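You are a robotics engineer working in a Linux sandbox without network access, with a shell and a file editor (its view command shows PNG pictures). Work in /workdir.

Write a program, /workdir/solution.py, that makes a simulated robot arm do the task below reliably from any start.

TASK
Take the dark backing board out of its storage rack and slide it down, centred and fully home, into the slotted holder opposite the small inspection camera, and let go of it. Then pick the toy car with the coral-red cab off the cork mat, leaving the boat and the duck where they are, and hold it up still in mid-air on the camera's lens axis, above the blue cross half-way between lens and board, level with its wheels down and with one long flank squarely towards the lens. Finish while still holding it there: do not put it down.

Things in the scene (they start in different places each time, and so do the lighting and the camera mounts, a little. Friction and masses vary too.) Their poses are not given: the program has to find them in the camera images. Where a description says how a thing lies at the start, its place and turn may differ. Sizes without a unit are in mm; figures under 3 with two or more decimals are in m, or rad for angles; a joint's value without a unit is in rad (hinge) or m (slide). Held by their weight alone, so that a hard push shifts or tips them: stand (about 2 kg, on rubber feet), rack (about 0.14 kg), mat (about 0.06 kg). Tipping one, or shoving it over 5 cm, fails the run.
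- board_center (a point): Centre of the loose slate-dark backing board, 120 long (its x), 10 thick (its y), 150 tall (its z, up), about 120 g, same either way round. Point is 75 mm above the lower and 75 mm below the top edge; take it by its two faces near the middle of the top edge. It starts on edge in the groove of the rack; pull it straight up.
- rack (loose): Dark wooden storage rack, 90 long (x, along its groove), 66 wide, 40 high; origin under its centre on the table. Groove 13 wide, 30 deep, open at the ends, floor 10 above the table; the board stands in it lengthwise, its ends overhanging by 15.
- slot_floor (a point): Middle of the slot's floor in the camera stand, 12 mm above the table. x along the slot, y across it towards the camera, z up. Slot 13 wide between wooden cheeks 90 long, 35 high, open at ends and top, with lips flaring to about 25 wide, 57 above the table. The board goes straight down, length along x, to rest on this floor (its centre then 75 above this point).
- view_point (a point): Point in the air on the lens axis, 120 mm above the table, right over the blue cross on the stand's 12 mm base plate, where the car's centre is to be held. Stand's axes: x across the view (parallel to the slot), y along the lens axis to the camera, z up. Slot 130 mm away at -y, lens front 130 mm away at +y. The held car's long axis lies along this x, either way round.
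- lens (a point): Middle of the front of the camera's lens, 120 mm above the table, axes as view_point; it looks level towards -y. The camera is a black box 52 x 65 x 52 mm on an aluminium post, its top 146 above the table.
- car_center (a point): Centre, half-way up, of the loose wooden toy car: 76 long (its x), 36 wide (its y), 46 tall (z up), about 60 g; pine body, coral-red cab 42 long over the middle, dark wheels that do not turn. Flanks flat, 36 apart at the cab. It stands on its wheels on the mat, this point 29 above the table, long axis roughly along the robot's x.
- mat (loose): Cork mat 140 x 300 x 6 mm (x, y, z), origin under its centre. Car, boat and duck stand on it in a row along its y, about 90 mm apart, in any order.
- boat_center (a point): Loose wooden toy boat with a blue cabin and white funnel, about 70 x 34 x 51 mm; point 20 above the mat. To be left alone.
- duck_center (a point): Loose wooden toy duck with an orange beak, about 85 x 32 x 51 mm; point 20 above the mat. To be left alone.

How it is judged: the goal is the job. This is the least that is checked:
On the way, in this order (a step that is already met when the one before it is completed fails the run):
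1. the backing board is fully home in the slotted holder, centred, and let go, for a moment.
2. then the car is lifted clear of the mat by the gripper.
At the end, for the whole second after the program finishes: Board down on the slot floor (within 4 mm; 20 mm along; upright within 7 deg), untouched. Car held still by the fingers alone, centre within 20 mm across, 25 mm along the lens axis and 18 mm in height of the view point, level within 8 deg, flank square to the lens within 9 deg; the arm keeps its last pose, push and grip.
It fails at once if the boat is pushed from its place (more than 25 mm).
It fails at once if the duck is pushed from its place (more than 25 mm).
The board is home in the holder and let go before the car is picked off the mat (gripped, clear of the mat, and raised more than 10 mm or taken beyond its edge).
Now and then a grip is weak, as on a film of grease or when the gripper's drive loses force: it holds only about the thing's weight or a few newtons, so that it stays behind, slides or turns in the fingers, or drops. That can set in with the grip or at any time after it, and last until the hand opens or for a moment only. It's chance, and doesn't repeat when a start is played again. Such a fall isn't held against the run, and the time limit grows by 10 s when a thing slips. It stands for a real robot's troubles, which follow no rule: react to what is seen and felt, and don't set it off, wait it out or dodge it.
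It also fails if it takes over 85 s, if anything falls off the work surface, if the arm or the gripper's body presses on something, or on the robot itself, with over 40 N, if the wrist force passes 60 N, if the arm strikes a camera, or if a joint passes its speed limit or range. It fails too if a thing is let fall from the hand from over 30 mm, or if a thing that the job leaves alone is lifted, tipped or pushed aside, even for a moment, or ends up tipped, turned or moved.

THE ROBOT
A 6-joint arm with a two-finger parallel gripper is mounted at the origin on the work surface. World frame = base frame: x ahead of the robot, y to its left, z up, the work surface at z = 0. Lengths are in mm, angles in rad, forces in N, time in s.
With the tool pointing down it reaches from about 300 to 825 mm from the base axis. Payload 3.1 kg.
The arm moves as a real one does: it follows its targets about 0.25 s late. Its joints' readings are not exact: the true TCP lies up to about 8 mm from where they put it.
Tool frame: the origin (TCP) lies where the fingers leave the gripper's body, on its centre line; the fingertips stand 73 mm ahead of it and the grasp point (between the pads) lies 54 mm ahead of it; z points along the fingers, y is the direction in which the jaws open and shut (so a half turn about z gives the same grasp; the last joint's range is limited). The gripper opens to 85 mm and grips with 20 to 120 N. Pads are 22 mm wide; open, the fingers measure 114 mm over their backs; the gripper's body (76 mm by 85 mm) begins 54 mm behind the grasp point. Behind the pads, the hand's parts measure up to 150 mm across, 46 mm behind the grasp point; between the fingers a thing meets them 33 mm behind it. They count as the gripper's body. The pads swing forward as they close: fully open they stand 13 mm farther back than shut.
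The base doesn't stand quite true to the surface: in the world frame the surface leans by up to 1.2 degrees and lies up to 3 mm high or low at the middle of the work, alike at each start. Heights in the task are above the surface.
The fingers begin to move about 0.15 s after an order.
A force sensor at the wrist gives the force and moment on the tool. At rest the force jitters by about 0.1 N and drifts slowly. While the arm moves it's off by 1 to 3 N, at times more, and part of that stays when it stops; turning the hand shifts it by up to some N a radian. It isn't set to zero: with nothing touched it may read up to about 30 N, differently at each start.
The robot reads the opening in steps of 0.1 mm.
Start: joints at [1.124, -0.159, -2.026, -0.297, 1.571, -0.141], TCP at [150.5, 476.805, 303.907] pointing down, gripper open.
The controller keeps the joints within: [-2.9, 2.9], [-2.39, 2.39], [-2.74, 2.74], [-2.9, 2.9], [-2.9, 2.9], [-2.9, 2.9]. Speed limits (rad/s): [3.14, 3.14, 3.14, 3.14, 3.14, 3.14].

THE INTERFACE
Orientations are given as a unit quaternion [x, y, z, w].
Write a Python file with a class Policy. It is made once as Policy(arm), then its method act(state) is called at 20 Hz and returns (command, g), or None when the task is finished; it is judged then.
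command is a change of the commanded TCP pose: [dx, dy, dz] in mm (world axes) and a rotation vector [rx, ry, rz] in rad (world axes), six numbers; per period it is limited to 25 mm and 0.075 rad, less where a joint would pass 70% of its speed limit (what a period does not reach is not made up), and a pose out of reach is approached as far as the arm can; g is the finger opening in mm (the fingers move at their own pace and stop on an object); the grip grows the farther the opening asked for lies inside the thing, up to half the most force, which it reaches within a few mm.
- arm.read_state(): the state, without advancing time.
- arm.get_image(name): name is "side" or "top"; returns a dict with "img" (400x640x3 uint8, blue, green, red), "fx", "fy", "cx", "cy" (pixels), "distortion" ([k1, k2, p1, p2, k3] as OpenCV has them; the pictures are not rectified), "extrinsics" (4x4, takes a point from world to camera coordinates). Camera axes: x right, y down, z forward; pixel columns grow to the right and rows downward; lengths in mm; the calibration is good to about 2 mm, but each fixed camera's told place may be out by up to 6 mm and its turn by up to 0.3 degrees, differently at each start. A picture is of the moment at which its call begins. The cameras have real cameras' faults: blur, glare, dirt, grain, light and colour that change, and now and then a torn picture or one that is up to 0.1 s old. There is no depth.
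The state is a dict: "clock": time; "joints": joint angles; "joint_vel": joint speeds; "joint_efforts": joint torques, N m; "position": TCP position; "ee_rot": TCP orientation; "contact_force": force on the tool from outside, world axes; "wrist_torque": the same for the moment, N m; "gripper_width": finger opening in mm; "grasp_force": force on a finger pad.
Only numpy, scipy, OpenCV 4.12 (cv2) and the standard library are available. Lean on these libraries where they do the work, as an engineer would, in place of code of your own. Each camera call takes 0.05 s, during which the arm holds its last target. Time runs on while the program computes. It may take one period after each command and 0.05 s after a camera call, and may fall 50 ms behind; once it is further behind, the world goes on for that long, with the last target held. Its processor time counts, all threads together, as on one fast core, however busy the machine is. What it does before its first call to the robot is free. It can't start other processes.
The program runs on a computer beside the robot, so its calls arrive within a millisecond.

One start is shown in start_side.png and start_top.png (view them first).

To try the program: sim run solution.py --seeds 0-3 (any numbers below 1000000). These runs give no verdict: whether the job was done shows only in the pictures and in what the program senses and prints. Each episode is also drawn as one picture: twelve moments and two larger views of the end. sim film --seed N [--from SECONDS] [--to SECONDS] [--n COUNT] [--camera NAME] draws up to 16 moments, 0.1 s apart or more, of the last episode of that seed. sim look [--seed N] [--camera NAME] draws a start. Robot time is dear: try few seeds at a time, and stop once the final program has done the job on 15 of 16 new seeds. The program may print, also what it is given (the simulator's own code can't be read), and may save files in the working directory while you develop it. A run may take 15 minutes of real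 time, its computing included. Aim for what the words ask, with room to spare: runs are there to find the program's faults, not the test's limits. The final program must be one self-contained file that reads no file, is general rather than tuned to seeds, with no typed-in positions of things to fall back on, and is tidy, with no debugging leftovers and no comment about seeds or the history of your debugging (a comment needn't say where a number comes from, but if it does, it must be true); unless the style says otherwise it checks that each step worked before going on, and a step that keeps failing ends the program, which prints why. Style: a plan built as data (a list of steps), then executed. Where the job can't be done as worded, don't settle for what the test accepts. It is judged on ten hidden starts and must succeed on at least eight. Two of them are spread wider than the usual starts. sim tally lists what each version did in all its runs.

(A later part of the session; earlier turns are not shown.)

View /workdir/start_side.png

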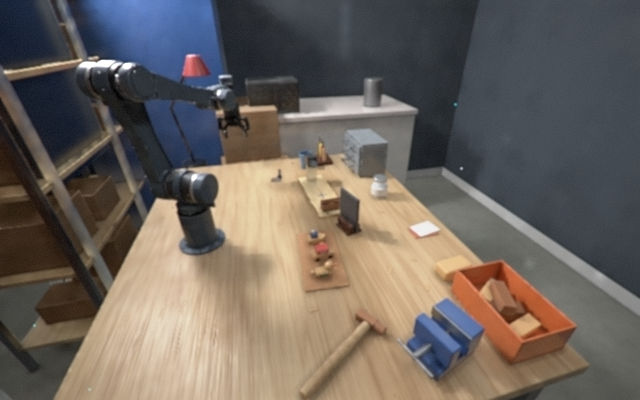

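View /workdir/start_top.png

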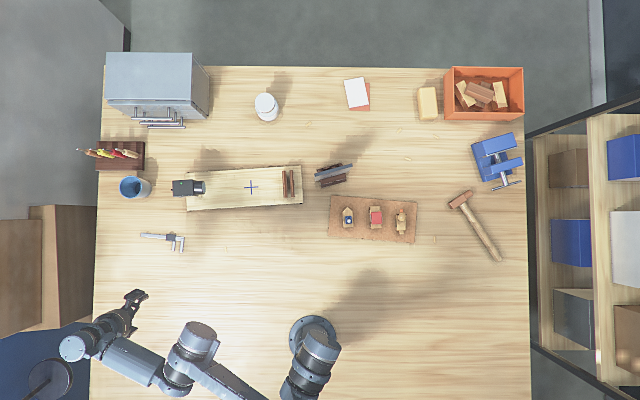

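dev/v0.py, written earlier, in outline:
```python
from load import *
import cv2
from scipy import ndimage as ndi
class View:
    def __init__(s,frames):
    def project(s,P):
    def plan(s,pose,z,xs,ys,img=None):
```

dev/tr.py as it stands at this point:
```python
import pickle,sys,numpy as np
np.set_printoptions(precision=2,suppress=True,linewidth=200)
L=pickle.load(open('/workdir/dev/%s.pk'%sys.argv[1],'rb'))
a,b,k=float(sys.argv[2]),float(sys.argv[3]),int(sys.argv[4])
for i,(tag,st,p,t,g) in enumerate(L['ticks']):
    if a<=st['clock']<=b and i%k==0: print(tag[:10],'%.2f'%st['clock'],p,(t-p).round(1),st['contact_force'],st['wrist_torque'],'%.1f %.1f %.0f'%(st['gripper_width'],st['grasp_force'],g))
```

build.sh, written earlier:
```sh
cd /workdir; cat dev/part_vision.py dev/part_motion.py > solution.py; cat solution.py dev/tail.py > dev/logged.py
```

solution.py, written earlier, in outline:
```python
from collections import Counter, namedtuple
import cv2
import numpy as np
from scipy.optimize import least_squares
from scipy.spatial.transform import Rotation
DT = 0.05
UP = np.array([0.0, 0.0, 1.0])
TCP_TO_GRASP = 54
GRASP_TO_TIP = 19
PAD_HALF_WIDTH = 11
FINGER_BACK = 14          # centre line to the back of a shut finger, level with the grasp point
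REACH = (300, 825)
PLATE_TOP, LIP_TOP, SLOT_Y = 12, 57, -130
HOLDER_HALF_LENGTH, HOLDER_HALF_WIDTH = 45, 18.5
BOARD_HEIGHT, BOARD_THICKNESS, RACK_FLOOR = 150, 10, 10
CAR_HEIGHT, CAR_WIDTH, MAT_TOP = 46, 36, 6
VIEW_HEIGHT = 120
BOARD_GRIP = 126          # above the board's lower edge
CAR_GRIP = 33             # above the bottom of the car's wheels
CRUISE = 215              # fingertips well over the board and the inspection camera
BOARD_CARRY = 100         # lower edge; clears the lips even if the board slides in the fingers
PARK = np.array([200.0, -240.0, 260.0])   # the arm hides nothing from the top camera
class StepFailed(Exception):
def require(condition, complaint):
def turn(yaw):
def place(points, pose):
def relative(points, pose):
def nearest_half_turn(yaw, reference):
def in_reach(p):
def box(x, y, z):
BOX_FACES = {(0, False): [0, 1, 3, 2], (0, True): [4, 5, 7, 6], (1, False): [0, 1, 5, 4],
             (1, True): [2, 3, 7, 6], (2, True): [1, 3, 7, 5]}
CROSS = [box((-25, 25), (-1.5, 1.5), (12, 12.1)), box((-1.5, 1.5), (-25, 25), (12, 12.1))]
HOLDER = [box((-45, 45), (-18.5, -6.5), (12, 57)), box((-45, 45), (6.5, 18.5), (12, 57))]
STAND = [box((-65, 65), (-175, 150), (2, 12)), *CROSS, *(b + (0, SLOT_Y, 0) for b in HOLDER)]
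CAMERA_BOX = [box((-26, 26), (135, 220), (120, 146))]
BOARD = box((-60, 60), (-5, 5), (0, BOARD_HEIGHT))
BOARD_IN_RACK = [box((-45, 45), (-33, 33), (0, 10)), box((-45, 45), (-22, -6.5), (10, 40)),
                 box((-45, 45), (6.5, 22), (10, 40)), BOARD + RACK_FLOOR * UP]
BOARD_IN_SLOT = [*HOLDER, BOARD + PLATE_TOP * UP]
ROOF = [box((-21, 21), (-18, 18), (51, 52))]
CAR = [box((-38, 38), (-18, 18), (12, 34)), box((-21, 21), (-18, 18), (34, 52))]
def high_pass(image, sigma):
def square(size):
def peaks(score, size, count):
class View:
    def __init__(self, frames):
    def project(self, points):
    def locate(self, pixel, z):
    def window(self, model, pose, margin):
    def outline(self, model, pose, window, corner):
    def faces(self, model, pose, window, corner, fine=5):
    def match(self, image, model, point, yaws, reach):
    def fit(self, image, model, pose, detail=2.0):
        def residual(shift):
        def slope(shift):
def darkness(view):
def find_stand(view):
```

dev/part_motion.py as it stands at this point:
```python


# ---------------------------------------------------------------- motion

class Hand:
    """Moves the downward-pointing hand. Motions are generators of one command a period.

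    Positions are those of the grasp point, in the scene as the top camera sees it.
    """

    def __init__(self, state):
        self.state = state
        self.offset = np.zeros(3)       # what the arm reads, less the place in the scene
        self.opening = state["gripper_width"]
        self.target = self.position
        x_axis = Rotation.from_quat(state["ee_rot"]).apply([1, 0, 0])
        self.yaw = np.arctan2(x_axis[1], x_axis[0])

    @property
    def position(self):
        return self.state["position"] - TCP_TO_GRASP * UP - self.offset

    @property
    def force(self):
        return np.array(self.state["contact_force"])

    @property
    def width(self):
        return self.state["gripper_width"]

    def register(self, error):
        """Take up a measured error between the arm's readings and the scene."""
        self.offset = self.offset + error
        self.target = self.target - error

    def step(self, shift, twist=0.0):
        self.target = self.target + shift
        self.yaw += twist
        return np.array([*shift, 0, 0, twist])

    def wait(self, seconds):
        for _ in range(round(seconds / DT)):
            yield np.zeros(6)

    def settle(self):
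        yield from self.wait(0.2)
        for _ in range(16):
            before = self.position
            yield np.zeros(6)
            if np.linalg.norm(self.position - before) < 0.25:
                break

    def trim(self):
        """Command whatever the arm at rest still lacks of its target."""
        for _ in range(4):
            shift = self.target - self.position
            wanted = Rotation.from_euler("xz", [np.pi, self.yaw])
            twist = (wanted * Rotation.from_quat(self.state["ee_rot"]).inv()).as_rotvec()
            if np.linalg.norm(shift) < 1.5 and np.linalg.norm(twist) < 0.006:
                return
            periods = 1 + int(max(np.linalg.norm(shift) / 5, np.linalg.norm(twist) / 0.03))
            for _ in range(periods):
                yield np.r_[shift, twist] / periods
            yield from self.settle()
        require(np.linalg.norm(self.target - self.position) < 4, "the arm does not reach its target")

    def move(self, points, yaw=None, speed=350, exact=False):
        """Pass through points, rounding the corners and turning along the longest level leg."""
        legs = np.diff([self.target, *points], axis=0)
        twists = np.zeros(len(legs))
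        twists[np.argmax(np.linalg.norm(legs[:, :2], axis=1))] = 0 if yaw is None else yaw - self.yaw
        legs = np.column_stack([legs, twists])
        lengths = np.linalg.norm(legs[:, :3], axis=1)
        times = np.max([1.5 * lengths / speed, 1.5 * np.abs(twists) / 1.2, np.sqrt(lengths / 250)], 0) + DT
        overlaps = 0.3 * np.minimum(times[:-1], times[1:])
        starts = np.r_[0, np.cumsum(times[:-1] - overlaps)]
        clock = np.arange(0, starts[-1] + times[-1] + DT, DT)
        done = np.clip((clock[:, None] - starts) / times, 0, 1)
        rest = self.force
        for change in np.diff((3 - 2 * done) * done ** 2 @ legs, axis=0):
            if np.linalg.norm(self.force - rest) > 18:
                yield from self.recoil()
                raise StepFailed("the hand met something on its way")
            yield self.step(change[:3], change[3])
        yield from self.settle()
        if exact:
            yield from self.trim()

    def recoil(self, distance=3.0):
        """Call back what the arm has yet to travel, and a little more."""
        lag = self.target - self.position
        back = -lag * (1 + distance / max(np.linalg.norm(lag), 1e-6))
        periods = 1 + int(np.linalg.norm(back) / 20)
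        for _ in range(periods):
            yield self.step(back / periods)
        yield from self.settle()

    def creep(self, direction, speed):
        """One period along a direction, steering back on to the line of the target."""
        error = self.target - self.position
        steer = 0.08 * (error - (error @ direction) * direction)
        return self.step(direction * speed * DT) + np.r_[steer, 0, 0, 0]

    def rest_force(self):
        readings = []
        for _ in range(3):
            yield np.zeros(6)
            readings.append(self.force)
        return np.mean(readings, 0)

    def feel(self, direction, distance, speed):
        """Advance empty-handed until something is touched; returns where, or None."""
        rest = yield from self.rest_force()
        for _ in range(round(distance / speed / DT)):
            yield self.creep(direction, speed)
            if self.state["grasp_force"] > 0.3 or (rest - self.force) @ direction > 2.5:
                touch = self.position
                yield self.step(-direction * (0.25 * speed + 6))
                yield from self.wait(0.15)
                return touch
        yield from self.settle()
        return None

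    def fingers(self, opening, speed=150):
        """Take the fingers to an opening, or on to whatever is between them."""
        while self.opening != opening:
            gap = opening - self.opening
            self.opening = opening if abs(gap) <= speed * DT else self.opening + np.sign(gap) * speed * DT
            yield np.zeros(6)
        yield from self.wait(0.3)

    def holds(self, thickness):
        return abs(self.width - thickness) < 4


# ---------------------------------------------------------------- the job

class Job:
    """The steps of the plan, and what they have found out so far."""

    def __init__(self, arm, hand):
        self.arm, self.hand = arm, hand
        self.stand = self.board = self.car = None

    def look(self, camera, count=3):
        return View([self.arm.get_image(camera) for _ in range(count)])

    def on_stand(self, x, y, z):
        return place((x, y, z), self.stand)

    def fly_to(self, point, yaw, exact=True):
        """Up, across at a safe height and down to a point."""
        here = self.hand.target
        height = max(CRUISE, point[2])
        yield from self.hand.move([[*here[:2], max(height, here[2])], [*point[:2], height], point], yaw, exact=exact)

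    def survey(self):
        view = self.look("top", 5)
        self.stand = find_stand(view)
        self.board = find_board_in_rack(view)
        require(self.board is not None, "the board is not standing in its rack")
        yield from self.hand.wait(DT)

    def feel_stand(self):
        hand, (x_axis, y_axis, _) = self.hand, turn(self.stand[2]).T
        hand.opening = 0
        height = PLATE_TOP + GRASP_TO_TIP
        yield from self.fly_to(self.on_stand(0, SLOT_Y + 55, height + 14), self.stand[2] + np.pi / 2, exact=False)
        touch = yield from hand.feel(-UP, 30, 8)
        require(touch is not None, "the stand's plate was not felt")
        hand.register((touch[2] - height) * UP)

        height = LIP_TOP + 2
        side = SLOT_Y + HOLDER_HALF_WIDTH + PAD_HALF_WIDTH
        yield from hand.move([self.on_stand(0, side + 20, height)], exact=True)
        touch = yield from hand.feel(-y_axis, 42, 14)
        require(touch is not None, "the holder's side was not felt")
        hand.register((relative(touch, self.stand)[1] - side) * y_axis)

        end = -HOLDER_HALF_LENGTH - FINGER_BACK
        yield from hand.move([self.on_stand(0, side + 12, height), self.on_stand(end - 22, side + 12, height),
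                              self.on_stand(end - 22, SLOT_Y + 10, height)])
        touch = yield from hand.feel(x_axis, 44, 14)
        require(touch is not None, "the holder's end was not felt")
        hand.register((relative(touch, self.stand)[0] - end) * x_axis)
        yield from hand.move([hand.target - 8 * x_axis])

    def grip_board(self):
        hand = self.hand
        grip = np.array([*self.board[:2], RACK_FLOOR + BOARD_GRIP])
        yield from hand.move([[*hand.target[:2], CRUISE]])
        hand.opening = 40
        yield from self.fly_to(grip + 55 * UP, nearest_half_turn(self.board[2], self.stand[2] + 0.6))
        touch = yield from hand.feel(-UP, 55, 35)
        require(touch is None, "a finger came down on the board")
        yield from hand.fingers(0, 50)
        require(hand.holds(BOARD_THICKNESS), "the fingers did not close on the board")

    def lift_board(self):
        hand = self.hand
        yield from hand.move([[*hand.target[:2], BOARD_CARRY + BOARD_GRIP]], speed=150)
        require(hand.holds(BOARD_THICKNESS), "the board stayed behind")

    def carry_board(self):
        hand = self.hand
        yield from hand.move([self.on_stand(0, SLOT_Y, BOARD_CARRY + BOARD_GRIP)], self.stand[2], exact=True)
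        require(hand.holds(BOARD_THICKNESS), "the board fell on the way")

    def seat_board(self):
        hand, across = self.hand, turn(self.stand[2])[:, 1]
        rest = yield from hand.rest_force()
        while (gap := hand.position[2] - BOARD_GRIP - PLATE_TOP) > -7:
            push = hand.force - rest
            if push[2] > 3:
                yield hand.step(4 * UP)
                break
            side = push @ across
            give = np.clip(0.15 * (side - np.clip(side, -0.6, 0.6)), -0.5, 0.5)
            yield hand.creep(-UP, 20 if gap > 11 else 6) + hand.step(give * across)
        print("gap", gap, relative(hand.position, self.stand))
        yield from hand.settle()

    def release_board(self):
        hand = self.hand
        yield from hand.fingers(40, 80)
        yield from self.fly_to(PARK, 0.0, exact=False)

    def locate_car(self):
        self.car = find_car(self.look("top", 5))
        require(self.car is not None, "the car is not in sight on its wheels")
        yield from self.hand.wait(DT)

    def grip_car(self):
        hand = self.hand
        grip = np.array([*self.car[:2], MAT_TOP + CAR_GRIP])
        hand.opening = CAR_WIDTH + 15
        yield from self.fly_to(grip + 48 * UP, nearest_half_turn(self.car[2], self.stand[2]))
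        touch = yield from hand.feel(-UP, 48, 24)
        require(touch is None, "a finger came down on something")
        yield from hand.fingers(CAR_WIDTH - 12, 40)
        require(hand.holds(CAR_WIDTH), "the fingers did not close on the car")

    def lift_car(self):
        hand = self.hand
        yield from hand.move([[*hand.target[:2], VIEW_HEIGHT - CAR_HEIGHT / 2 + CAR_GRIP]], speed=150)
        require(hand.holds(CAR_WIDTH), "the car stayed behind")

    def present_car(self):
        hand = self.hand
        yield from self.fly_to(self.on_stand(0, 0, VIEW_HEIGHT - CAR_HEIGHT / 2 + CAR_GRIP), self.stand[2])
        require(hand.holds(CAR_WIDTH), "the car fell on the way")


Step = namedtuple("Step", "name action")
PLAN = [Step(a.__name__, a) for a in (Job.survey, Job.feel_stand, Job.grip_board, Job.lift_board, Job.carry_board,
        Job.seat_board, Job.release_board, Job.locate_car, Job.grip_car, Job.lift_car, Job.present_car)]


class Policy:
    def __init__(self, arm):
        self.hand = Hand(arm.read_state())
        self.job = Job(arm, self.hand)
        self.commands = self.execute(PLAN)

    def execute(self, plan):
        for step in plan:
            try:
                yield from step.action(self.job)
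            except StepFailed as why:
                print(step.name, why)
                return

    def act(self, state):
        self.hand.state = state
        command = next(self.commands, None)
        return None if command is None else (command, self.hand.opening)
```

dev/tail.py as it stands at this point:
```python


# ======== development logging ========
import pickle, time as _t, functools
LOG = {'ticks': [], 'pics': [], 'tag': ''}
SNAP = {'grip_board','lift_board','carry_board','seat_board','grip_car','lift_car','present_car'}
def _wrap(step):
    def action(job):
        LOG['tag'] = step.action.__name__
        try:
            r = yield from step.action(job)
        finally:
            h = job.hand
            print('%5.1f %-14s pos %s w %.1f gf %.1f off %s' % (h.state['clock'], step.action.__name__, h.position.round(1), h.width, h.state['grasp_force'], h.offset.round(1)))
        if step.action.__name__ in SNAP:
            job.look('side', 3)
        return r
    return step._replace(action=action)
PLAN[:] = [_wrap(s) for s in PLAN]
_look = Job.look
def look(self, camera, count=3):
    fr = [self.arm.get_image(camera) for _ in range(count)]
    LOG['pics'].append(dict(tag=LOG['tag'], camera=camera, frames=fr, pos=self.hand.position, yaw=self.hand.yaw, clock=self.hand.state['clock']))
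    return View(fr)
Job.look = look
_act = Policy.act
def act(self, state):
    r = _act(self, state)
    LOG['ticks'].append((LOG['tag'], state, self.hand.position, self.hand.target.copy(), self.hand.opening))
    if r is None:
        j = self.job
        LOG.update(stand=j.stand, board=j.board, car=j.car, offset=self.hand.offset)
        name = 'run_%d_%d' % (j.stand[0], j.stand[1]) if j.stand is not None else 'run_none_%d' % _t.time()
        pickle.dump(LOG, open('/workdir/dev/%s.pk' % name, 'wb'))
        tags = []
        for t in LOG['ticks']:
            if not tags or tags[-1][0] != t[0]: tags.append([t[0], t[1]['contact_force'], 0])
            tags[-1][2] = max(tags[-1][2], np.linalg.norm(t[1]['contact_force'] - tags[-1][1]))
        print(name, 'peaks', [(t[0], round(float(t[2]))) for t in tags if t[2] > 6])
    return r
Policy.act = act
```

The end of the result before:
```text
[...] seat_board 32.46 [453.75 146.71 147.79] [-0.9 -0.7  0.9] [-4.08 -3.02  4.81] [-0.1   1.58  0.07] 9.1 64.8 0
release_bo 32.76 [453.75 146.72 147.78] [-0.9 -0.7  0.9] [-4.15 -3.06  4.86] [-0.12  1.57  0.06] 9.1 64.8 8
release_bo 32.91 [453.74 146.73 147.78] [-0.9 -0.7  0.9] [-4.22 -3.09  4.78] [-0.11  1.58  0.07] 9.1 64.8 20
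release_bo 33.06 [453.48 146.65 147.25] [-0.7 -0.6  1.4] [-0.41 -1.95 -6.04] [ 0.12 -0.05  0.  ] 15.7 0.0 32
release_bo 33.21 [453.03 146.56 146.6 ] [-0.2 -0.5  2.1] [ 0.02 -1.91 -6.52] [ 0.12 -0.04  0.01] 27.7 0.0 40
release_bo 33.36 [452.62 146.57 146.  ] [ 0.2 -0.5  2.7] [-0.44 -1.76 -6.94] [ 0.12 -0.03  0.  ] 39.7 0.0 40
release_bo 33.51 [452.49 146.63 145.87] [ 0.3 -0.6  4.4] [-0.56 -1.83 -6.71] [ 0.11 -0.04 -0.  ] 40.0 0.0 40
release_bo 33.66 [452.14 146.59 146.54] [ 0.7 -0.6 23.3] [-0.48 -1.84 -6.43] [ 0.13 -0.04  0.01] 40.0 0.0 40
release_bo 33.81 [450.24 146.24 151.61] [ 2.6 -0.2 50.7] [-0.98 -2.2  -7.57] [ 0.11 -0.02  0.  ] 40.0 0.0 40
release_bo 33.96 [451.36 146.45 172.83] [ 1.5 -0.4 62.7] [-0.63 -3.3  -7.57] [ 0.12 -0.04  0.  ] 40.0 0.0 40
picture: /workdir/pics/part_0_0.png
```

```bash
cd /workdir/dev; cat > sp.py <<'E'
import sys,glob,pickle;sys.path.insert(0,'/workdir')
from solution import *
from v0 import st
rows=[]
for n in sys.argv[1:]:
    L=pickle.load(open(n,'rb'));r=[]
    for p in L['pics']:
        if p['camera']!='side':continue
        v=View(p['frames']);car='car' in p['tag'];h=22 if car else 44
        c=v.project(p['pos']-(0,0,5 if car else 50)).astype(int)
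        r.append(cv2.resize(st(np.exp(v.log[c[1]-h:c[1]+h,c[0]-h:c[0]+h])),(264,264),interpolation=cv2.INTER_CUBIC))
    rows.append(np.hstack((r+[np.zeros((264,264,3),np.uint8)]*7)[:7]))
cv2.imwrite('/tmp/m0.png',np.vstack(rows))
E
python3 sp.py run_*.pk
cat > cen.py <<'E'
import pickle,sys,numpy as np
for n in sys.argv[1:]:
    L=pickle.load(open(n,'rb'))
    for tag,w0 in(('grip_board',9.3),('grip_car',35)):
        T=[t for t in L['ticks'] if t[0]==tag][-26:]
        m0=np.mean([t[1]['wrist_torque'] for t in T[:4]],0)
        print(n,tag,[(round(t[1]['gripper_width']-w0,1),int(100*(t[1]['wrist_torque']-m0)[1 if 'board' in tag else 0])) for t in T if .3<t[1]['gripper_width']-w0<15.5])
E
python3 cen.py run_*.pk
```

View /tmp/m0.png

```text
run_468_250.pk grip_board [(13.3, 0), (10.7, 0), (8.3, 2), (5.8, 0), (3.4, 0), (0.9, -3)]
run_468_250.pk grip_car [(14.1, 1), (12.1, 0), (10.1, 1), (8.1, 1), (6.1, 1), (4.1, 0), (2.0, 1), (0.5, 0)]
run_479_272.pk grip_board [(13.3, 0), (10.7, 0), (8.3, 0), (5.8, 1), (3.4, 6), (0.9, -14)]
run_479_272.pk grip_car [(14.1, 0), (12.1, 0), (10.1, 0), (8.1, 1), (6.1, 0), (4.1, 7), (2.0, 3), (0.7, 2)]
run_483_69.pk grip_board [(13.3, 0), (10.7, 0), (8.3, 0), (5.8, 0), (3.4, 0), (0.8, -3)]
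run_483_69.pk grip_car [(14.1, 1), (12.1, 0), (10.1, -5), (8.1, -3), (6.1, -3), (4.1, -3), (2.0, -2), (0.5, 1)]
run_497_159.pk grip_board [(13.3, 0), (10.7, 0), (8.3, 0), (5.8, 0), (3.4, 0), (0.8, -4)]
run_497_159.pk grip_car [(14.1, 0), (12.1, -1), (10.1, 0), (8.1, 0), (6.1, -2), (4.1, 0), (2.0, -4), (0.5, 2)]
```

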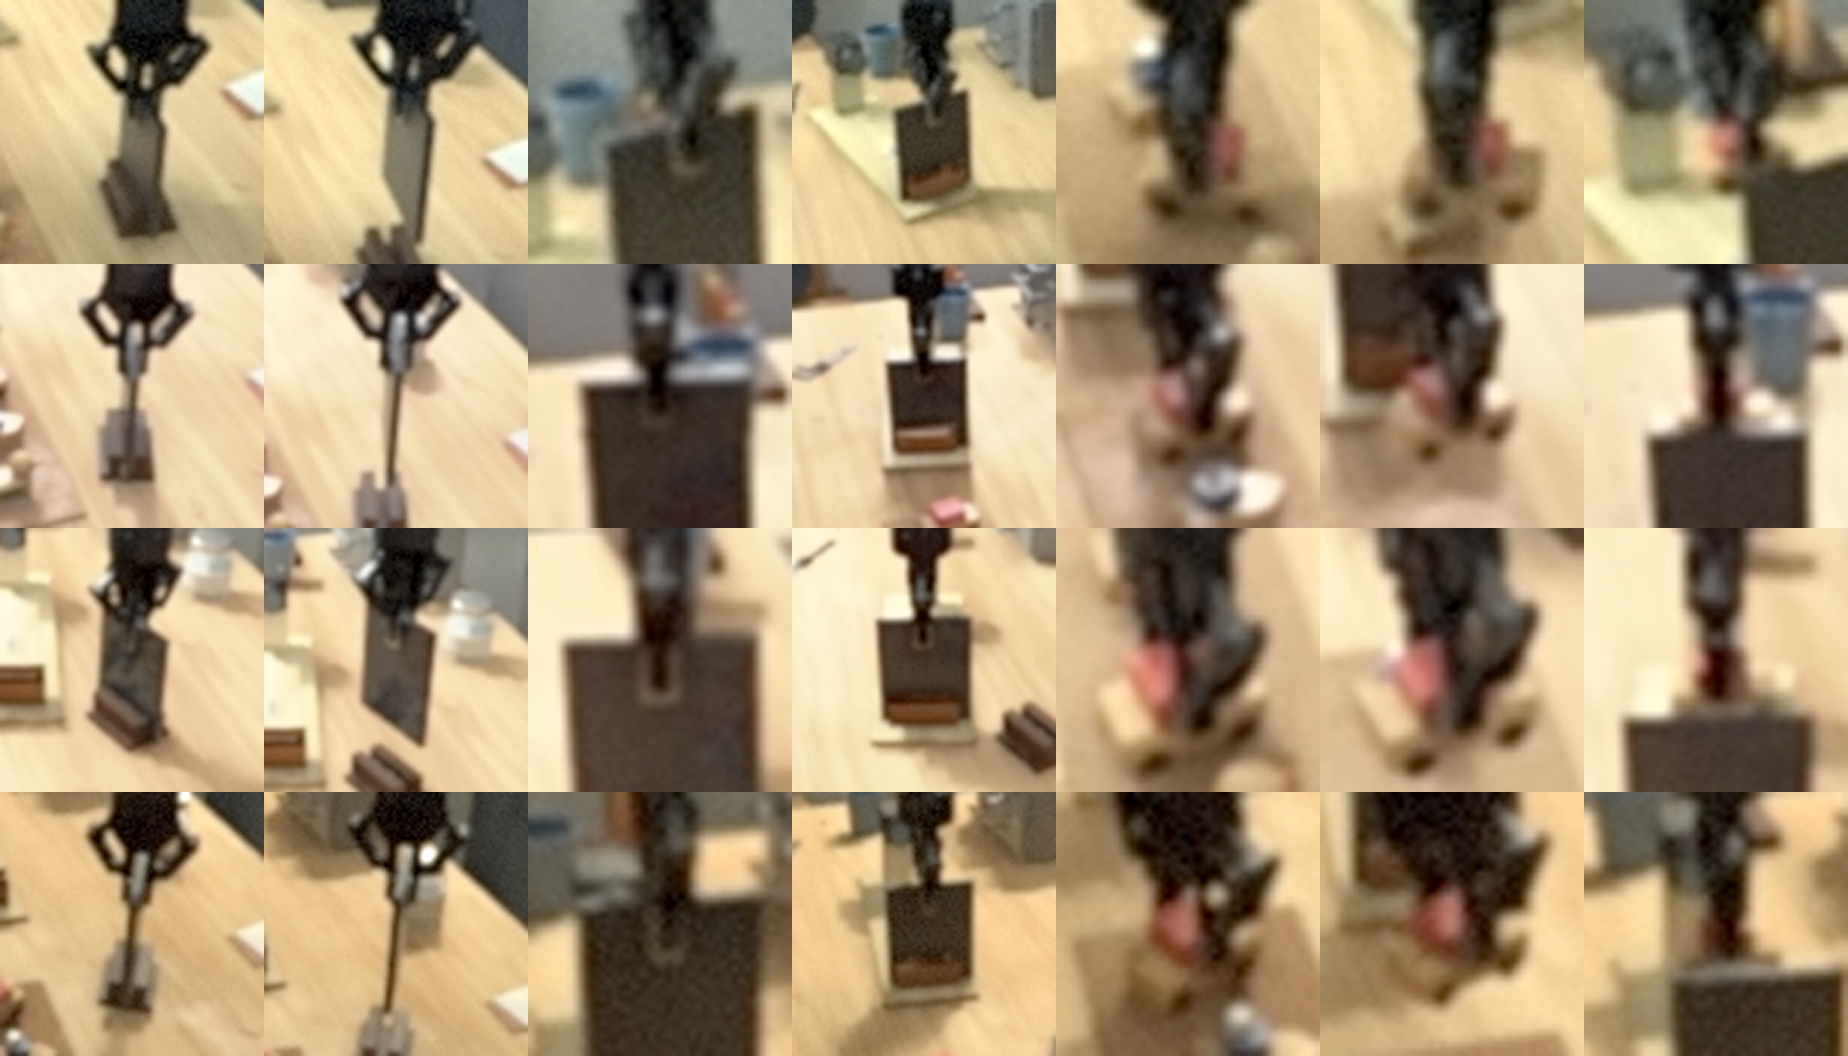

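```bash
cd /workdir/dev; python3 - <<'E'
s=open('part_motion.py').read()
s=s.replace('''                yield hand.step(4 * UP)
                break''','''                yield from hand.recoil(1.5)
                break''').replace('20 if gap > 11 else 6','20 if gap > 14 else 10').replace('''        print("gap", gap, relative(hand.position, self.stand))
        yield from hand.settle()''','''        print("gap", gap, relative(hand.position, self.stand))''')
a=s.index('    def locate_car');b=s.index('Step = namedtuple')
s=s[:a]+'''    def locate_car(self):
        self.top = self.look("top", 5)
        self.side = self.look("side", 3)
        self.car = find_car(self.top)
        require(self.car is not None, "the car is not in sight on its wheels")
        yield from self.hand.wait(DT)

    def grip_car(self):
        hand = self.hand
        roof = np.array([*self.car[:2], MAT_TOP + CAR_HEIGHT])
        hand.opening = 0
        yield from self.fly_to(roof + (GRASP_TO_TIP + 12) * UP, nearest_half_turn(self.car[2], self.stand[2]), exact=False)
        touch = yield from hand.feel(-UP, 34, 9)
        require(touch is not None, "the car's roof was not felt")
        height = touch[2] - GRASP_TO_TIP
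        print("roof", height)
        x, y, _ = self.top.locate(self.top.project(roof), height + hand.offset[2])
        hand.opening = CAR_WIDTH + 15
        yield from hand.move([[x, y, touch[2] + 4]], exact=True)
        touch = yield from hand.feel(-UP, GRASP_TO_TIP + 4 + CAR_HEIGHT - CAR_GRIP, 24)
        require(touch is None, "a finger came down on something")
        yield from hand.fingers(CAR_WIDTH - 12, 40)
        require(hand.holds(CAR_WIDTH), "the fingers did not close on the car")

    def lift_car(self):
        hand = self.hand
        yield from hand.move([[*hand.target[:2], VIEW_HEIGHT - CAR_HEIGHT / 2 + CAR_GRIP]], speed=150)
        require(hand.holds(CAR_WIDTH), "the car stayed behind")

    def carry_car(self):
        hand = self.hand
        z = VIEW_HEIGHT - CAR_HEIGHT / 2 + CAR_GRIP
        x = -130 if self.on_stand(-130, SLOT_Y, z)[0] > 330 else 130
        yield from hand.move([self.on_stand(x, SLOT_Y - 70, z), self.on_stand(x, 0, z)], self.stand[2])
        require(hand.holds(CAR_WIDTH), "the car fell on the way")

    def present_car(self):
        hand = self.hand
        yield from hand.move([self.on_stand(0, 0, VIEW_HEIGHT - CAR_HEIGHT / 2 + CAR_GRIP)], exact=True)
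        require(hand.holds(CAR_WIDTH), "the car fell on the way")


'''+s[b:]
s=s.replace('Job.lift_car, ','Job.lift_car, Job.carry_car, ')
open('part_motion.py','w').write(s)
s=open('tail.py').read()
s=s.replace("SNAP = {'grip_board','lift_board','carry_board','seat_board','grip_car','lift_car','present_car'}","SNAP = {'lift_board','carry_board','grip_car','lift_car','carry_car','present_car'}")
open('tail.py','w').write(s)
E
sh build.sh; cd ..; sim run dev/logged.py --seeds 4-11 | grep -v "survey\|release_b\|locate_c\|drawn"
```

```text
seed 4: ran (57.87 s, 2.72 s of it while the program computed)
  peaks (forces smoothed over 0.04 s; joint_speed as a share of its limit): {'wrist_N': 11.11, 'joint_speed': 0.44}
  printed:
     16.9 feel_stand     pos [458.5  78.4  58.8] w 0.0 gf 0.0 off [ 1.6  4.4 -0.9]
     24.3 grip_board     pos [ 619.4 -218.2  136.7] w 9.3 gf 58.5 off [ 1.6  4.4 -0.9]
     25.8 lift_board     pos [ 619.2 -218.1  225.1] w 9.3 gf 58.3 off [ 1.6  4.4 -0.9]
     28.9 carry_board    pos [527.3  52.8 226.5] w 9.3 gf 58.3 off [ 1.6  4.4 -0.9]
    gap 5.8120666797059926 [   0.60218676 -129.82670539  143.61011678]
     34.1 seat_board     pos [527.8  53.1 143.6] w 9.3 gf 59.6 off [ 1.6  4.4 -0.9]
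    roof 46.60164550630574
     48.6 grip_car       pos [ 448.8 -162.2   31.8] w 35.3 gf 59.3 off [ 1.6  4.4 -0.9]
     50.4 lift_car       pos [ 448.4 -162.   127.3] w 35.3 gf 59.5 off [ 1.6  4.4 -0.9]
     52.8 carry_car      pos [428.  207.4 127.8] w 35.3 gf 59.7 off [ 1.6  4.4 -0.9]
     56.4 present_car    pos [555.4 180.3 131.7] w 35.3 gf 59.7 off [ 1.6  4.4 -0.9]
seed 5: ran (53.43 s, 1.38 s of it while the program computed)
  peaks (forces smoothed over 0.04 s; joint_speed as a share of its limit): {'wrist_N': 15.49, 'joint_speed': 0.49}
  printed:
     14.5 feel_stand     pos [412.3 121.7  58.8] w 0.0 gf 0.0 off [-2.3  3.1 -0.5]
     22.1 grip_board     pos [ 646.3 -243.5  136.9] w 9.3 gf 58.9 off [-2.3  3.1 -0.5]
     23.6 lift_board     pos [ 646.2 -243.4  225.2] w 9.3 gf 58.6 off [-2.3  3.1 -0.5]
     26.4 carry_board    pos [483.4 103.6 226.8] w 9.3 gf 58.6 off [-2.3  3.1 -0.5]
    gap 6.6584493568556695 [   0.55133969 -130.16967254  144.45833261]
     31.4 seat_board     pos [483.7 103.4 144.5] w 9.3 gf 59.5 off [-2.3  3.1 -0.5]
    roof 43.76314026920075
     45.5 grip_car       pos [ 422.  -300.8   31.7] w 35.2 gf 59.1 off [-2.3  3.1 -0.5]
     47.3 lift_car       pos [ 421.8 -300.3  129.9] w 35.2 gf 59.5 off [-2.3  3.1 -0.5]
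     50.3 carry_car      pos [368.6 248.  130.4] w 35.2 gf 59.6 off [-2.3  3.1 -0.5]
     51.9 present_car    pos [498.4 232.3 130.7] w 35.2 gf 59.6 off [-2.3  3.1 -0.5]
seed 6: ran (54.85 s, 0.75 s of it while the program computed)
  peaks (forces smoothed over 0.04 s; joint_speed as a share of its limit): {'wrist_N': 14.5, 'joint_speed': 0.4}
  printed:
     14.7 feel_stand     pos [406.9  41.1  58.8] w 0.0 gf 0.0 off [ 0.   6.4 -1.7]
     22.9 grip_board     pos [607.3 -78.1 140.2] w 9.3 gf 58.8 off [ 0.   6.4 -1.7]
     24.4 lift_board     pos [607.2 -78.1 228.7] w 9.3 gf 58.5 off [ 0.   6.4 -1.7]
     28.4 carry_board    pos [477.3  25.9 224.3] w 9.3 gf 58.5 off [ 0.   6.4 -1.7]
    gap 6.018809141709966 [   0.39615158 -127.621362    143.85092124]
     33.6 seat_board     pos [479.1  29.1 143.9] w 9.3 gf 59.8 off [ 0.   6.4 -1.7]
    roof 45.51540334641366
     47.6 grip_car       pos [ 378.2 -251.9   32.4] w 35.3 gf 59.1 off [ 0.   6.4 -1.7]
     49.5 lift_car       pos [ 377.8 -251.6  129. ] w 35.2 gf 59.4 off [ 0.   6.4 -1.7]
     51.9 carry_car      pos [356.3 163.9 129.5] w 35.2 gf 59.6 off [ 0.   6.4 -1.7]
     53.4 present_car    pos [486.  156.4 129.7] w 35.2 gf 59.6 off [ 0.   6.4 -1.7]
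seed 7: ran (53.75 s, 2.2 s of it while the program computed)
  peaks (forces smoothed over 0.04 s; joint_speed as a share of its limit): {'wrist_N': 10.9, 'joint_speed': 0.43}
  printed:
     15.6 feel_stand     pos [417.8 153.2  58.7] w 0.0 gf 0.0 off [-2.2  5.3  0.1]
     22.8 grip_board     pos [559.7 -59.2 136.5] w 9.3 gf 58.6 off [-2.2  5.3  0.1]
     24.2 lift_board     pos [559.5 -59.2 225. ] w 9.3 gf 58.4 off [-2.2  5.3  0.1]
     27.4 carry_board    pos [488.8 133.5 226.6] w 9.3 gf 58.4 off [-2.2  5.3  0.1]
    gap 4.5110127242336375 [   0.1679621  -129.08274344  142.35714989]
     32.6 seat_board     pos [488.8 134.5 142.4] w 9.3 gf 59.3 off [-2.2  5.3  0.1]
    roof 46.032222967657205
     46.3 grip_car       pos [ 417.9 -115.1   34.6] w 35.2 gf 59.3 off [-2.2  5.3  0.1]
     48.1 lift_car       pos [ 417.5 -114.8  130.6] w 35.2 gf 59.5 off [-2.2  5.3  0.1]
     50.5 carry_car      pos [376.6 280.  131.3] w 35.2 gf 59.7 off [-2.2  5.3  0.1]
     52.3 present_car    pos [505.5 263.6 130.3] w 35.2 gf 59.7 off [-2.2  5.3  0.1]
seed 8: ran (55.59 s, 2.24 s of it while the program computed)
  peaks (forces smoothed over 0.04 s; joint_speed as a share of its limit): {'wrist_N': 11.74, 'joint_speed': 0.42}
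  printed:
     16.5 feel_stand     pos [481.4 109.5  58.8] w 0.0 gf 0.0 off [-4.   5.8 -0. ]
     24.3 grip_board     pos [ 664.7 -236.8  136.7] w 9.3 gf 58.6 off [-4.   5.8 -0. ]
     25.8 lift_board     pos [ 664.6 -236.8  225.2] w 9.3 gf 58.3 off [-4.   5.8 -0. ]
     28.2 carry_board    pos [554.4 103.2 226.5] w 9.3 gf 58.5 off [-4.   5.8 -0. ]
    gap 6.380251959010707 [   0.49644424 -129.97881198  144.21635767]
     33.3 seat_board     pos [554.7 103.8 144.2] w 9.3 gf 59.4 off [-4.   5.8 -0. ]
    roof 43.57353621312633
     47.8 grip_car       pos [ 522.1 -330.7   30.6] w 35.2 gf 59.3 off [-4.   5.8 -0. ]
     49.5 lift_car       pos [ 522.2 -330.   129.1] w 35.2 gf 59.5 off [-4.   5.8 -0. ]
     52.6 carry_car      pos [417.2 227.1 129.8] w 35.2 gf 59.6 off [-4.   5.8 -0. ]
     54.1 present_car    pos [546.9 234.2 130. ] w 35.2 gf 59.6 off [-4.   5.8 -0. ]
seed 9: ran (52.87 s, 2.42 s of it while the program computed)
  peaks (forces smoothed over 0.04 s; joint_speed as a share of its limit): {'wrist_N': 9.19, 'joint_speed': 0.42}
  printed:
     15.5 feel_stand     pos [531.   70.3  58.5] w 0.0 gf 0.0 off [-10.1   2.4  -0.3]
     22.3 grip_board     pos [598.2 -74.3 136.4] w 9.3 gf 58.6 off [-10.1   2.4  -0.3]
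     23.8 lift_board     pos [598.  -74.4 224.8] w 9.3 gf 58.3 off [-10.1   2.4  -0.3]
     26.4 carry_board    pos [604.7  68.7 225.9] w 9.3 gf 58.3 off [-10.1   2.4  -0.3]
    gap 3.9045821956580937 [   0.41768044 -129.98296305  141.73085997]
     31.7 seat_board     pos [605.1  69.  141.7] w 9.3 gf 59.2 off [-10.1   2.4  -0.3]
    roof 44.06908257161666
     45.5 grip_car       pos [ 477.2 -289.9   30.7] w 35.7 gf 25.0 off [-10.1   2.4  -0.3]
     47.3 lift_car       pos [ 476.9 -289.7  128.8] w 35.7 gf 24.8 off [-10.1   2.4  -0.3]
     49.9 carry_car      pos [457.7 179.9 129.5] w 35.7 gf 24.7 off [-10.1   2.4  -0.3]
     51.4 present_car    pos [586.3 198.4 129.7] w 35.7 gf 25.0 off [-10.1   2.4  -0.3]
seed 10: ran (54.63 s, 2.38 s of it while the program computed)
  peaks (forces smoothed over 0.04 s; joint_speed as a share of its limit): {'wrist_N': 13.66, 'joint_speed': 0.39}
  printed:
     16.1 feel_stand     pos [472.5   1.5  58.9] w 0.0 gf 0.0 off [-2.   4.7 -2.1]
     23.0 grip_board     pos [ 641.1 -150.6  136.8] w 9.3 gf 58.4 off [-2.   4.7 -2.1]
     24.5 lift_board     pos [ 640.9 -150.7  225.3] w 9.3 gf 58.3 off [-2.   4.7 -2.1]
     27.8 carry_board    pos [542.3 -20.6 226.4] w 9.3 gf 58.3 off [-2.   4.7 -2.1]
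    gap 3.4450178221707404 [   0.40594989 -128.19679443  141.25559514]
     33.2 seat_board     pos [542.8 -18.9 141.3] w 9.3 gf 59.4 off [-2.   4.7 -2.1]
    roof 44.32539655219762
     46.9 grip_car       pos [ 484.1 -399.6   31.4] w 35.2 gf 59.4 off [-2.   4.7 -2.1]
     48.6 lift_car       pos [ 484.  -399.4  129.1] w 35.2 gf 59.6 off [-2.   4.7 -2.1]
     51.6 carry_car      pos [436.8 130.3 129.9] w 35.2 gf 59.7 off [-2.   4.7 -2.1]
     53.2 present_car    pos [564.6 108.  130.1] w 35.2 gf 59.7 off [-2.   4.7 -2.1]
seed 11: ran (54.78 s, 1.78 s of it while the program computed)
  peaks (forces smoothed over 0.04 s; joint_speed as a share of its limit): {'wrist_N': 9.91, 'joint_speed': 0.46}
  printed:
     15.9 feel_stand     pos [344.  162.5  59.8] w 0.0 gf 0.0 off [ 3.4  3.3 -0.3]
     23.6 grip_board     pos [ 589.7 -226.4  136.9] w 9.3 gf 58.8 off [ 3.4  3.3 -0.3]
     25.1 lift_board     pos [ 589.7 -226.3  225.4] w 9.3 gf 58.5 off [ 3.4  3.3 -0.3]
     27.7 carry_board    pos [412.2 135.8 227. ] w 9.2 gf 58.5 off [ 3.4  3.3 -0.3]
    gap 6.641924918114654 [   0.7675879  -130.04455876  144.4666835 ]
     32.8 seat_board     pos [412.7 135.7 144.5] w 9.3 gf 59.8 off [ 3.4  3.3 -0.3]
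    roof 46.331154930443844
     47.3 grip_car       pos [ 424.8 -128.3   31.3] w 35.3 gf 59.3 off [ 3.4  3.3 -0.3]
     49.1 lift_car       pos [ 424.3 -128.3  127.1] w 35.3 gf 59.6 off [ 3.4  3.3 -0.3]
     51.4 carry_car      pos [568.4 231.9 128. ] w 35.3 gf 59.7 off [ 3.4  3.3 -0.3]
     53.3 present_car    pos [441.9 262.8 130.5] w 35.3 gf 59.8 off [ 3.4  3.3 -0.3]
8 run
```

```bash
cd /workdir/dev; python3 tr.py run_587_197 44 47.4 3; cat > sp.py <<'E'
import sys,glob,pickle;sys.path.insert(0,'/workdir')
from solution import *
from v0 import st
rows=[]
for n in sys.argv[1:]:
    L=pickle.load(open(n,'rb'));r=[]
    for p in L['pics']:
        if p['camera']!='side' or p['tag']=='locate_car':continue
        v=View(p['frames']);car='_car' in p['tag'];h=22 if car else 44
        c=v.project(p['pos']-(0,0,5 if car else 50)).astype(int)
        r.append(cv2.resize(st(np.exp(v.log[c[1]-h:c[1]+h,c[0]-h:c[0]+h])),(220,220),interpolation=cv2.INTER_CUBIC))
    rows.append(np.vstack((r+[np.zeros((220,220,3),np.uint8)]*6)[:6]))
cv2.imwrite('/tmp/m0.png',np.hstack(rows))
E
F=$(ls -tr run_*.pk | tail -8); echo $F; python3 sp.py $F; python3 cen.py $F
```

View /tmp/m0.png

```text
grip_car 44.11 [ 477.13 -289.36   37.55] [ 0.6 -0.5 -6.5] [-2.65 -2.48 -3.66] [-0.01 -0.08  0.06] 51.0 0.0 51
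grip_car 44.26 [ 477.02 -289.74   33.95] [ 0.7 -0.1 -2.9] [-2.46 -2.21 -4.03] [-0.02 -0.07  0.05] 51.0 0.0 51
grip_car 44.41 [ 477.07 -289.79   31.73] [ 0.6 -0.1 -0.7] [-2.79 -2.07 -3.31] [-0.03 -0.06  0.07] 51.0 0.0 51
grip_car 44.56 [ 477.11 -289.81   30.97] [ 0.6 -0.1  0.1] [-2.86 -2.17 -3.22] [-0.03 -0.06  0.07] 51.0 0.0 47
grip_car 44.71 [ 477.12 -289.82   30.71] [ 0.6 -0.   0.4] [-2.75 -2.1  -3.45] [-0.02 -0.07  0.07] 49.1 0.0 41
grip_car 44.86 [ 477.13 -289.83   30.63] [ 0.6 -0.   0.4] [-2.73 -2.04 -3.44] [-0.02 -0.06  0.06] 43.1 0.0 35
grip_car 45.01 [ 477.11 -289.86   30.62] [ 0.6 -0.   0.5] [-2.71 -2.15 -3.37] [-0.05 -0.06  0.06] 37.0 0.1 29
grip_car 45.16 [ 477.22 -289.96   30.86] [0.5 0.1 0.2] [-3.33 -1.72 -1.08] [0.1  0.06 0.08] 35.3 59.2 24
grip_car 45.31 [ 477.22 -289.92   30.81] [0.5 0.1 0.3] [-2.7  -1.93 -2.36] [ 0.02 -0.07  0.07] 35.2 60.7 24
grip_car 45.46 [ 477.19 -289.89   30.73] [0.5 0.  0.3] [-2.52 -2.15 -2.94] [-0.01 -0.1   0.06] 35.7 25.2 24
lift_car 45.76 [ 477.2  -289.88   30.73] [0.5 0.  5.9] [-2.66 -2.07 -3.03] [-0.02 -0.09  0.07] 35.7 25.0 24
lift_car 45.91 [ 477.05 -289.8    30.66] [ 0.7 -0.1 20.4] [-2.2  -2.51 -2.39] [-0.09 -0.18  0.05] 35.7 24.9 24
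lift_car 46.06 [ 476.08 -289.01   36.68] [ 1.6 -0.9 34. ] [-2.88 -2.54 -4.85] [-0.03 -0.08  0.06] 35.7 24.8 24
lift_car 46.21 [ 475.07 -288.14   50.56] [ 2.6 -1.7 41.4] [-3.83 -1.22 -5.49] [-0.01 -0.06  0.06] 35.7 24.8 24
lift_car 46.36 [ 475.09 -288.22   68.93] [ 2.6 -1.6 42.3] [-2.47 -2.7  -4.24] [-0.03 -0.07  0.07] 35.7 24.8 24
lift_car 46.51 [ 475.32 -288.36   88.68] [ 2.4 -1.5 36.5] [-3.43 -1.33 -4.33] [-0.03 -0.07  0.07] 35.7 24.8 24
lift_car 46.66 [ 475.4  -288.44  106.28] [ 2.3 -1.4 23.7] [-3.61 -2.04 -4.17] [-0.03 -0.09  0.07] 35.7 24.8 24
lift_car 46.81 [ 475.94 -288.87  119.21] [ 1.8 -1.  10.8] [-2.5  -1.58 -4.57] [-0.03 -0.08  0.06] 35.7 24.8 24
lift_car 46.96 [ 476.51 -289.33  125.58] [ 1.2 -0.5  4.4] [-2.53 -1.6  -4.07] [-0.02 -0.07  0.05] 35.7 24.8 24
lift_car 47.11 [ 476.76 -289.54  127.85] [ 0.9 -0.3  2.1] [-2.76 -2.16 -4.11] [-0.02 -0.07  0.07] 35.7 24.8 24
carry_car 47.26 [ 476.93 -289.68  128.77] [0.8 1.2 1.2] [-2.71 -2.18 -4.35] [-0.03 -0.08  0.06] 35.7 24.8 24
run_498_232.pk run_486_156.pk run_505_262.pk run_555_179.pk run_587_197.pk run_547_233.pk run_441_262.pk run_565_107.pk
run_498_232.pk grip_board [(13.3, -1), (10.7, 0), (8.3, -1), (5.8, -1), (3.4, 0), (0.9, 7)]
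run_498_232.pk grip_car [(14.1, 0), (12.1, -1), (10.1, 0), (8.1, -1), (6.1, -8), (4.1, -7), (2.0, -6), (0.7, 4)]
run_486_156.pk grip_board [(13.3, 0), (10.7, 1), (8.3, 0), (5.8, 0), (3.4, 0), (0.8, 13)]
run_486_156.pk grip_car [(14.1, 0), (12.1, 0), (10.1, -1), (8.1, -2), (6.1, 0), (4.1, 2), (2.0, 3), (0.7, 2), (0.3, 9), (0.3, 10), (0.3, 14), (0.3, 13), (0.3, 12), (0.3, 12), (0.3, 11), (0.3, 13)]
run_505_262.pk grip_board [(13.3, -1), (10.7, 0), (8.3, 0), (5.8, 0), (3.4, 15), (0.8, -13)]
run_505_262.pk grip_car [(14.1, 0), (12.1, 0), (10.1, 0), (8.1, 0), (6.1, 0), (4.1, 0), (2.0, -1), (0.7, -1)]
run_555_179.pk grip_board [(13.3, 0), (10.7, 0), (8.3, 0), (5.8, 0), (3.4, -22), (0.9, 3)]
run_555_179.pk grip_car [(14.1, 1), (12.1, 0), (10.1, 1), (8.1, 0), (6.1, 0), (4.1, 0), (2.0, -2), (0.7, 0), (0.3, 7), (0.3, 6), (0.3, 8), (0.3, 8), (0.3, 7), (0.3, 6), (0.3, 6), (0.3, 7)]
run_587_197.pk grip_board [(13.3, 0), (10.7, 0), (8.3, 1), (5.8, 0), (3.4, 1), (0.8, -12)]
run_587_197.pk grip_car [(14.1, 0), (12.1, -1), (10.1, -1), (8.1, 0), (6.1, 0), (4.1, -4), (2.0, -3), (0.7, -1), (0.3, 9), (0.3, 11), (0.3, 10), (0.7, -2), (0.7, -1), (0.7, 0)]
run_547_233.pk grip_board [(13.3, 0), (10.7, 0), (8.3, 0), (5.8, 1), (3.4, 0), (0.8, -10)]
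run_547_233.pk grip_car [(14.1, 0), (12.1, 0), (10.1, 0), (8.1, -2), (6.1, -1), (4.1, 0), (2.0, 5), (0.7, 0)]
run_441_262.pk grip_board [(13.3, 0), (10.7, 0), (8.3, 0), (5.8, 0), (3.4, 0), (0.8, 2)]
run_441_262.pk grip_car [(14.1, 0), (12.1, 0), (10.1, 0), (8.1, 0), (6.1, 0), (4.1, 0), (2.0, 6), (0.7, 0), (0.3, 23), (0.3, 21), (0.3, 18), (0.3, 18), (0.3, 18), (0.3, 18), (0.3, 20), (0.3, 19)]
run_565_107.pk grip_board [(13.3, 0), (10.7, 0), (8.3, 0), (5.8, 0), (3.4, 0), (0.9, -11)]
run_565_107.pk grip_car [(14.1, -5), (12.1, -3), (10.1, -1), (8.1, -2), (6.1, -3), (4.1, -2), (2.0, -2), (0.7, 1)]
```

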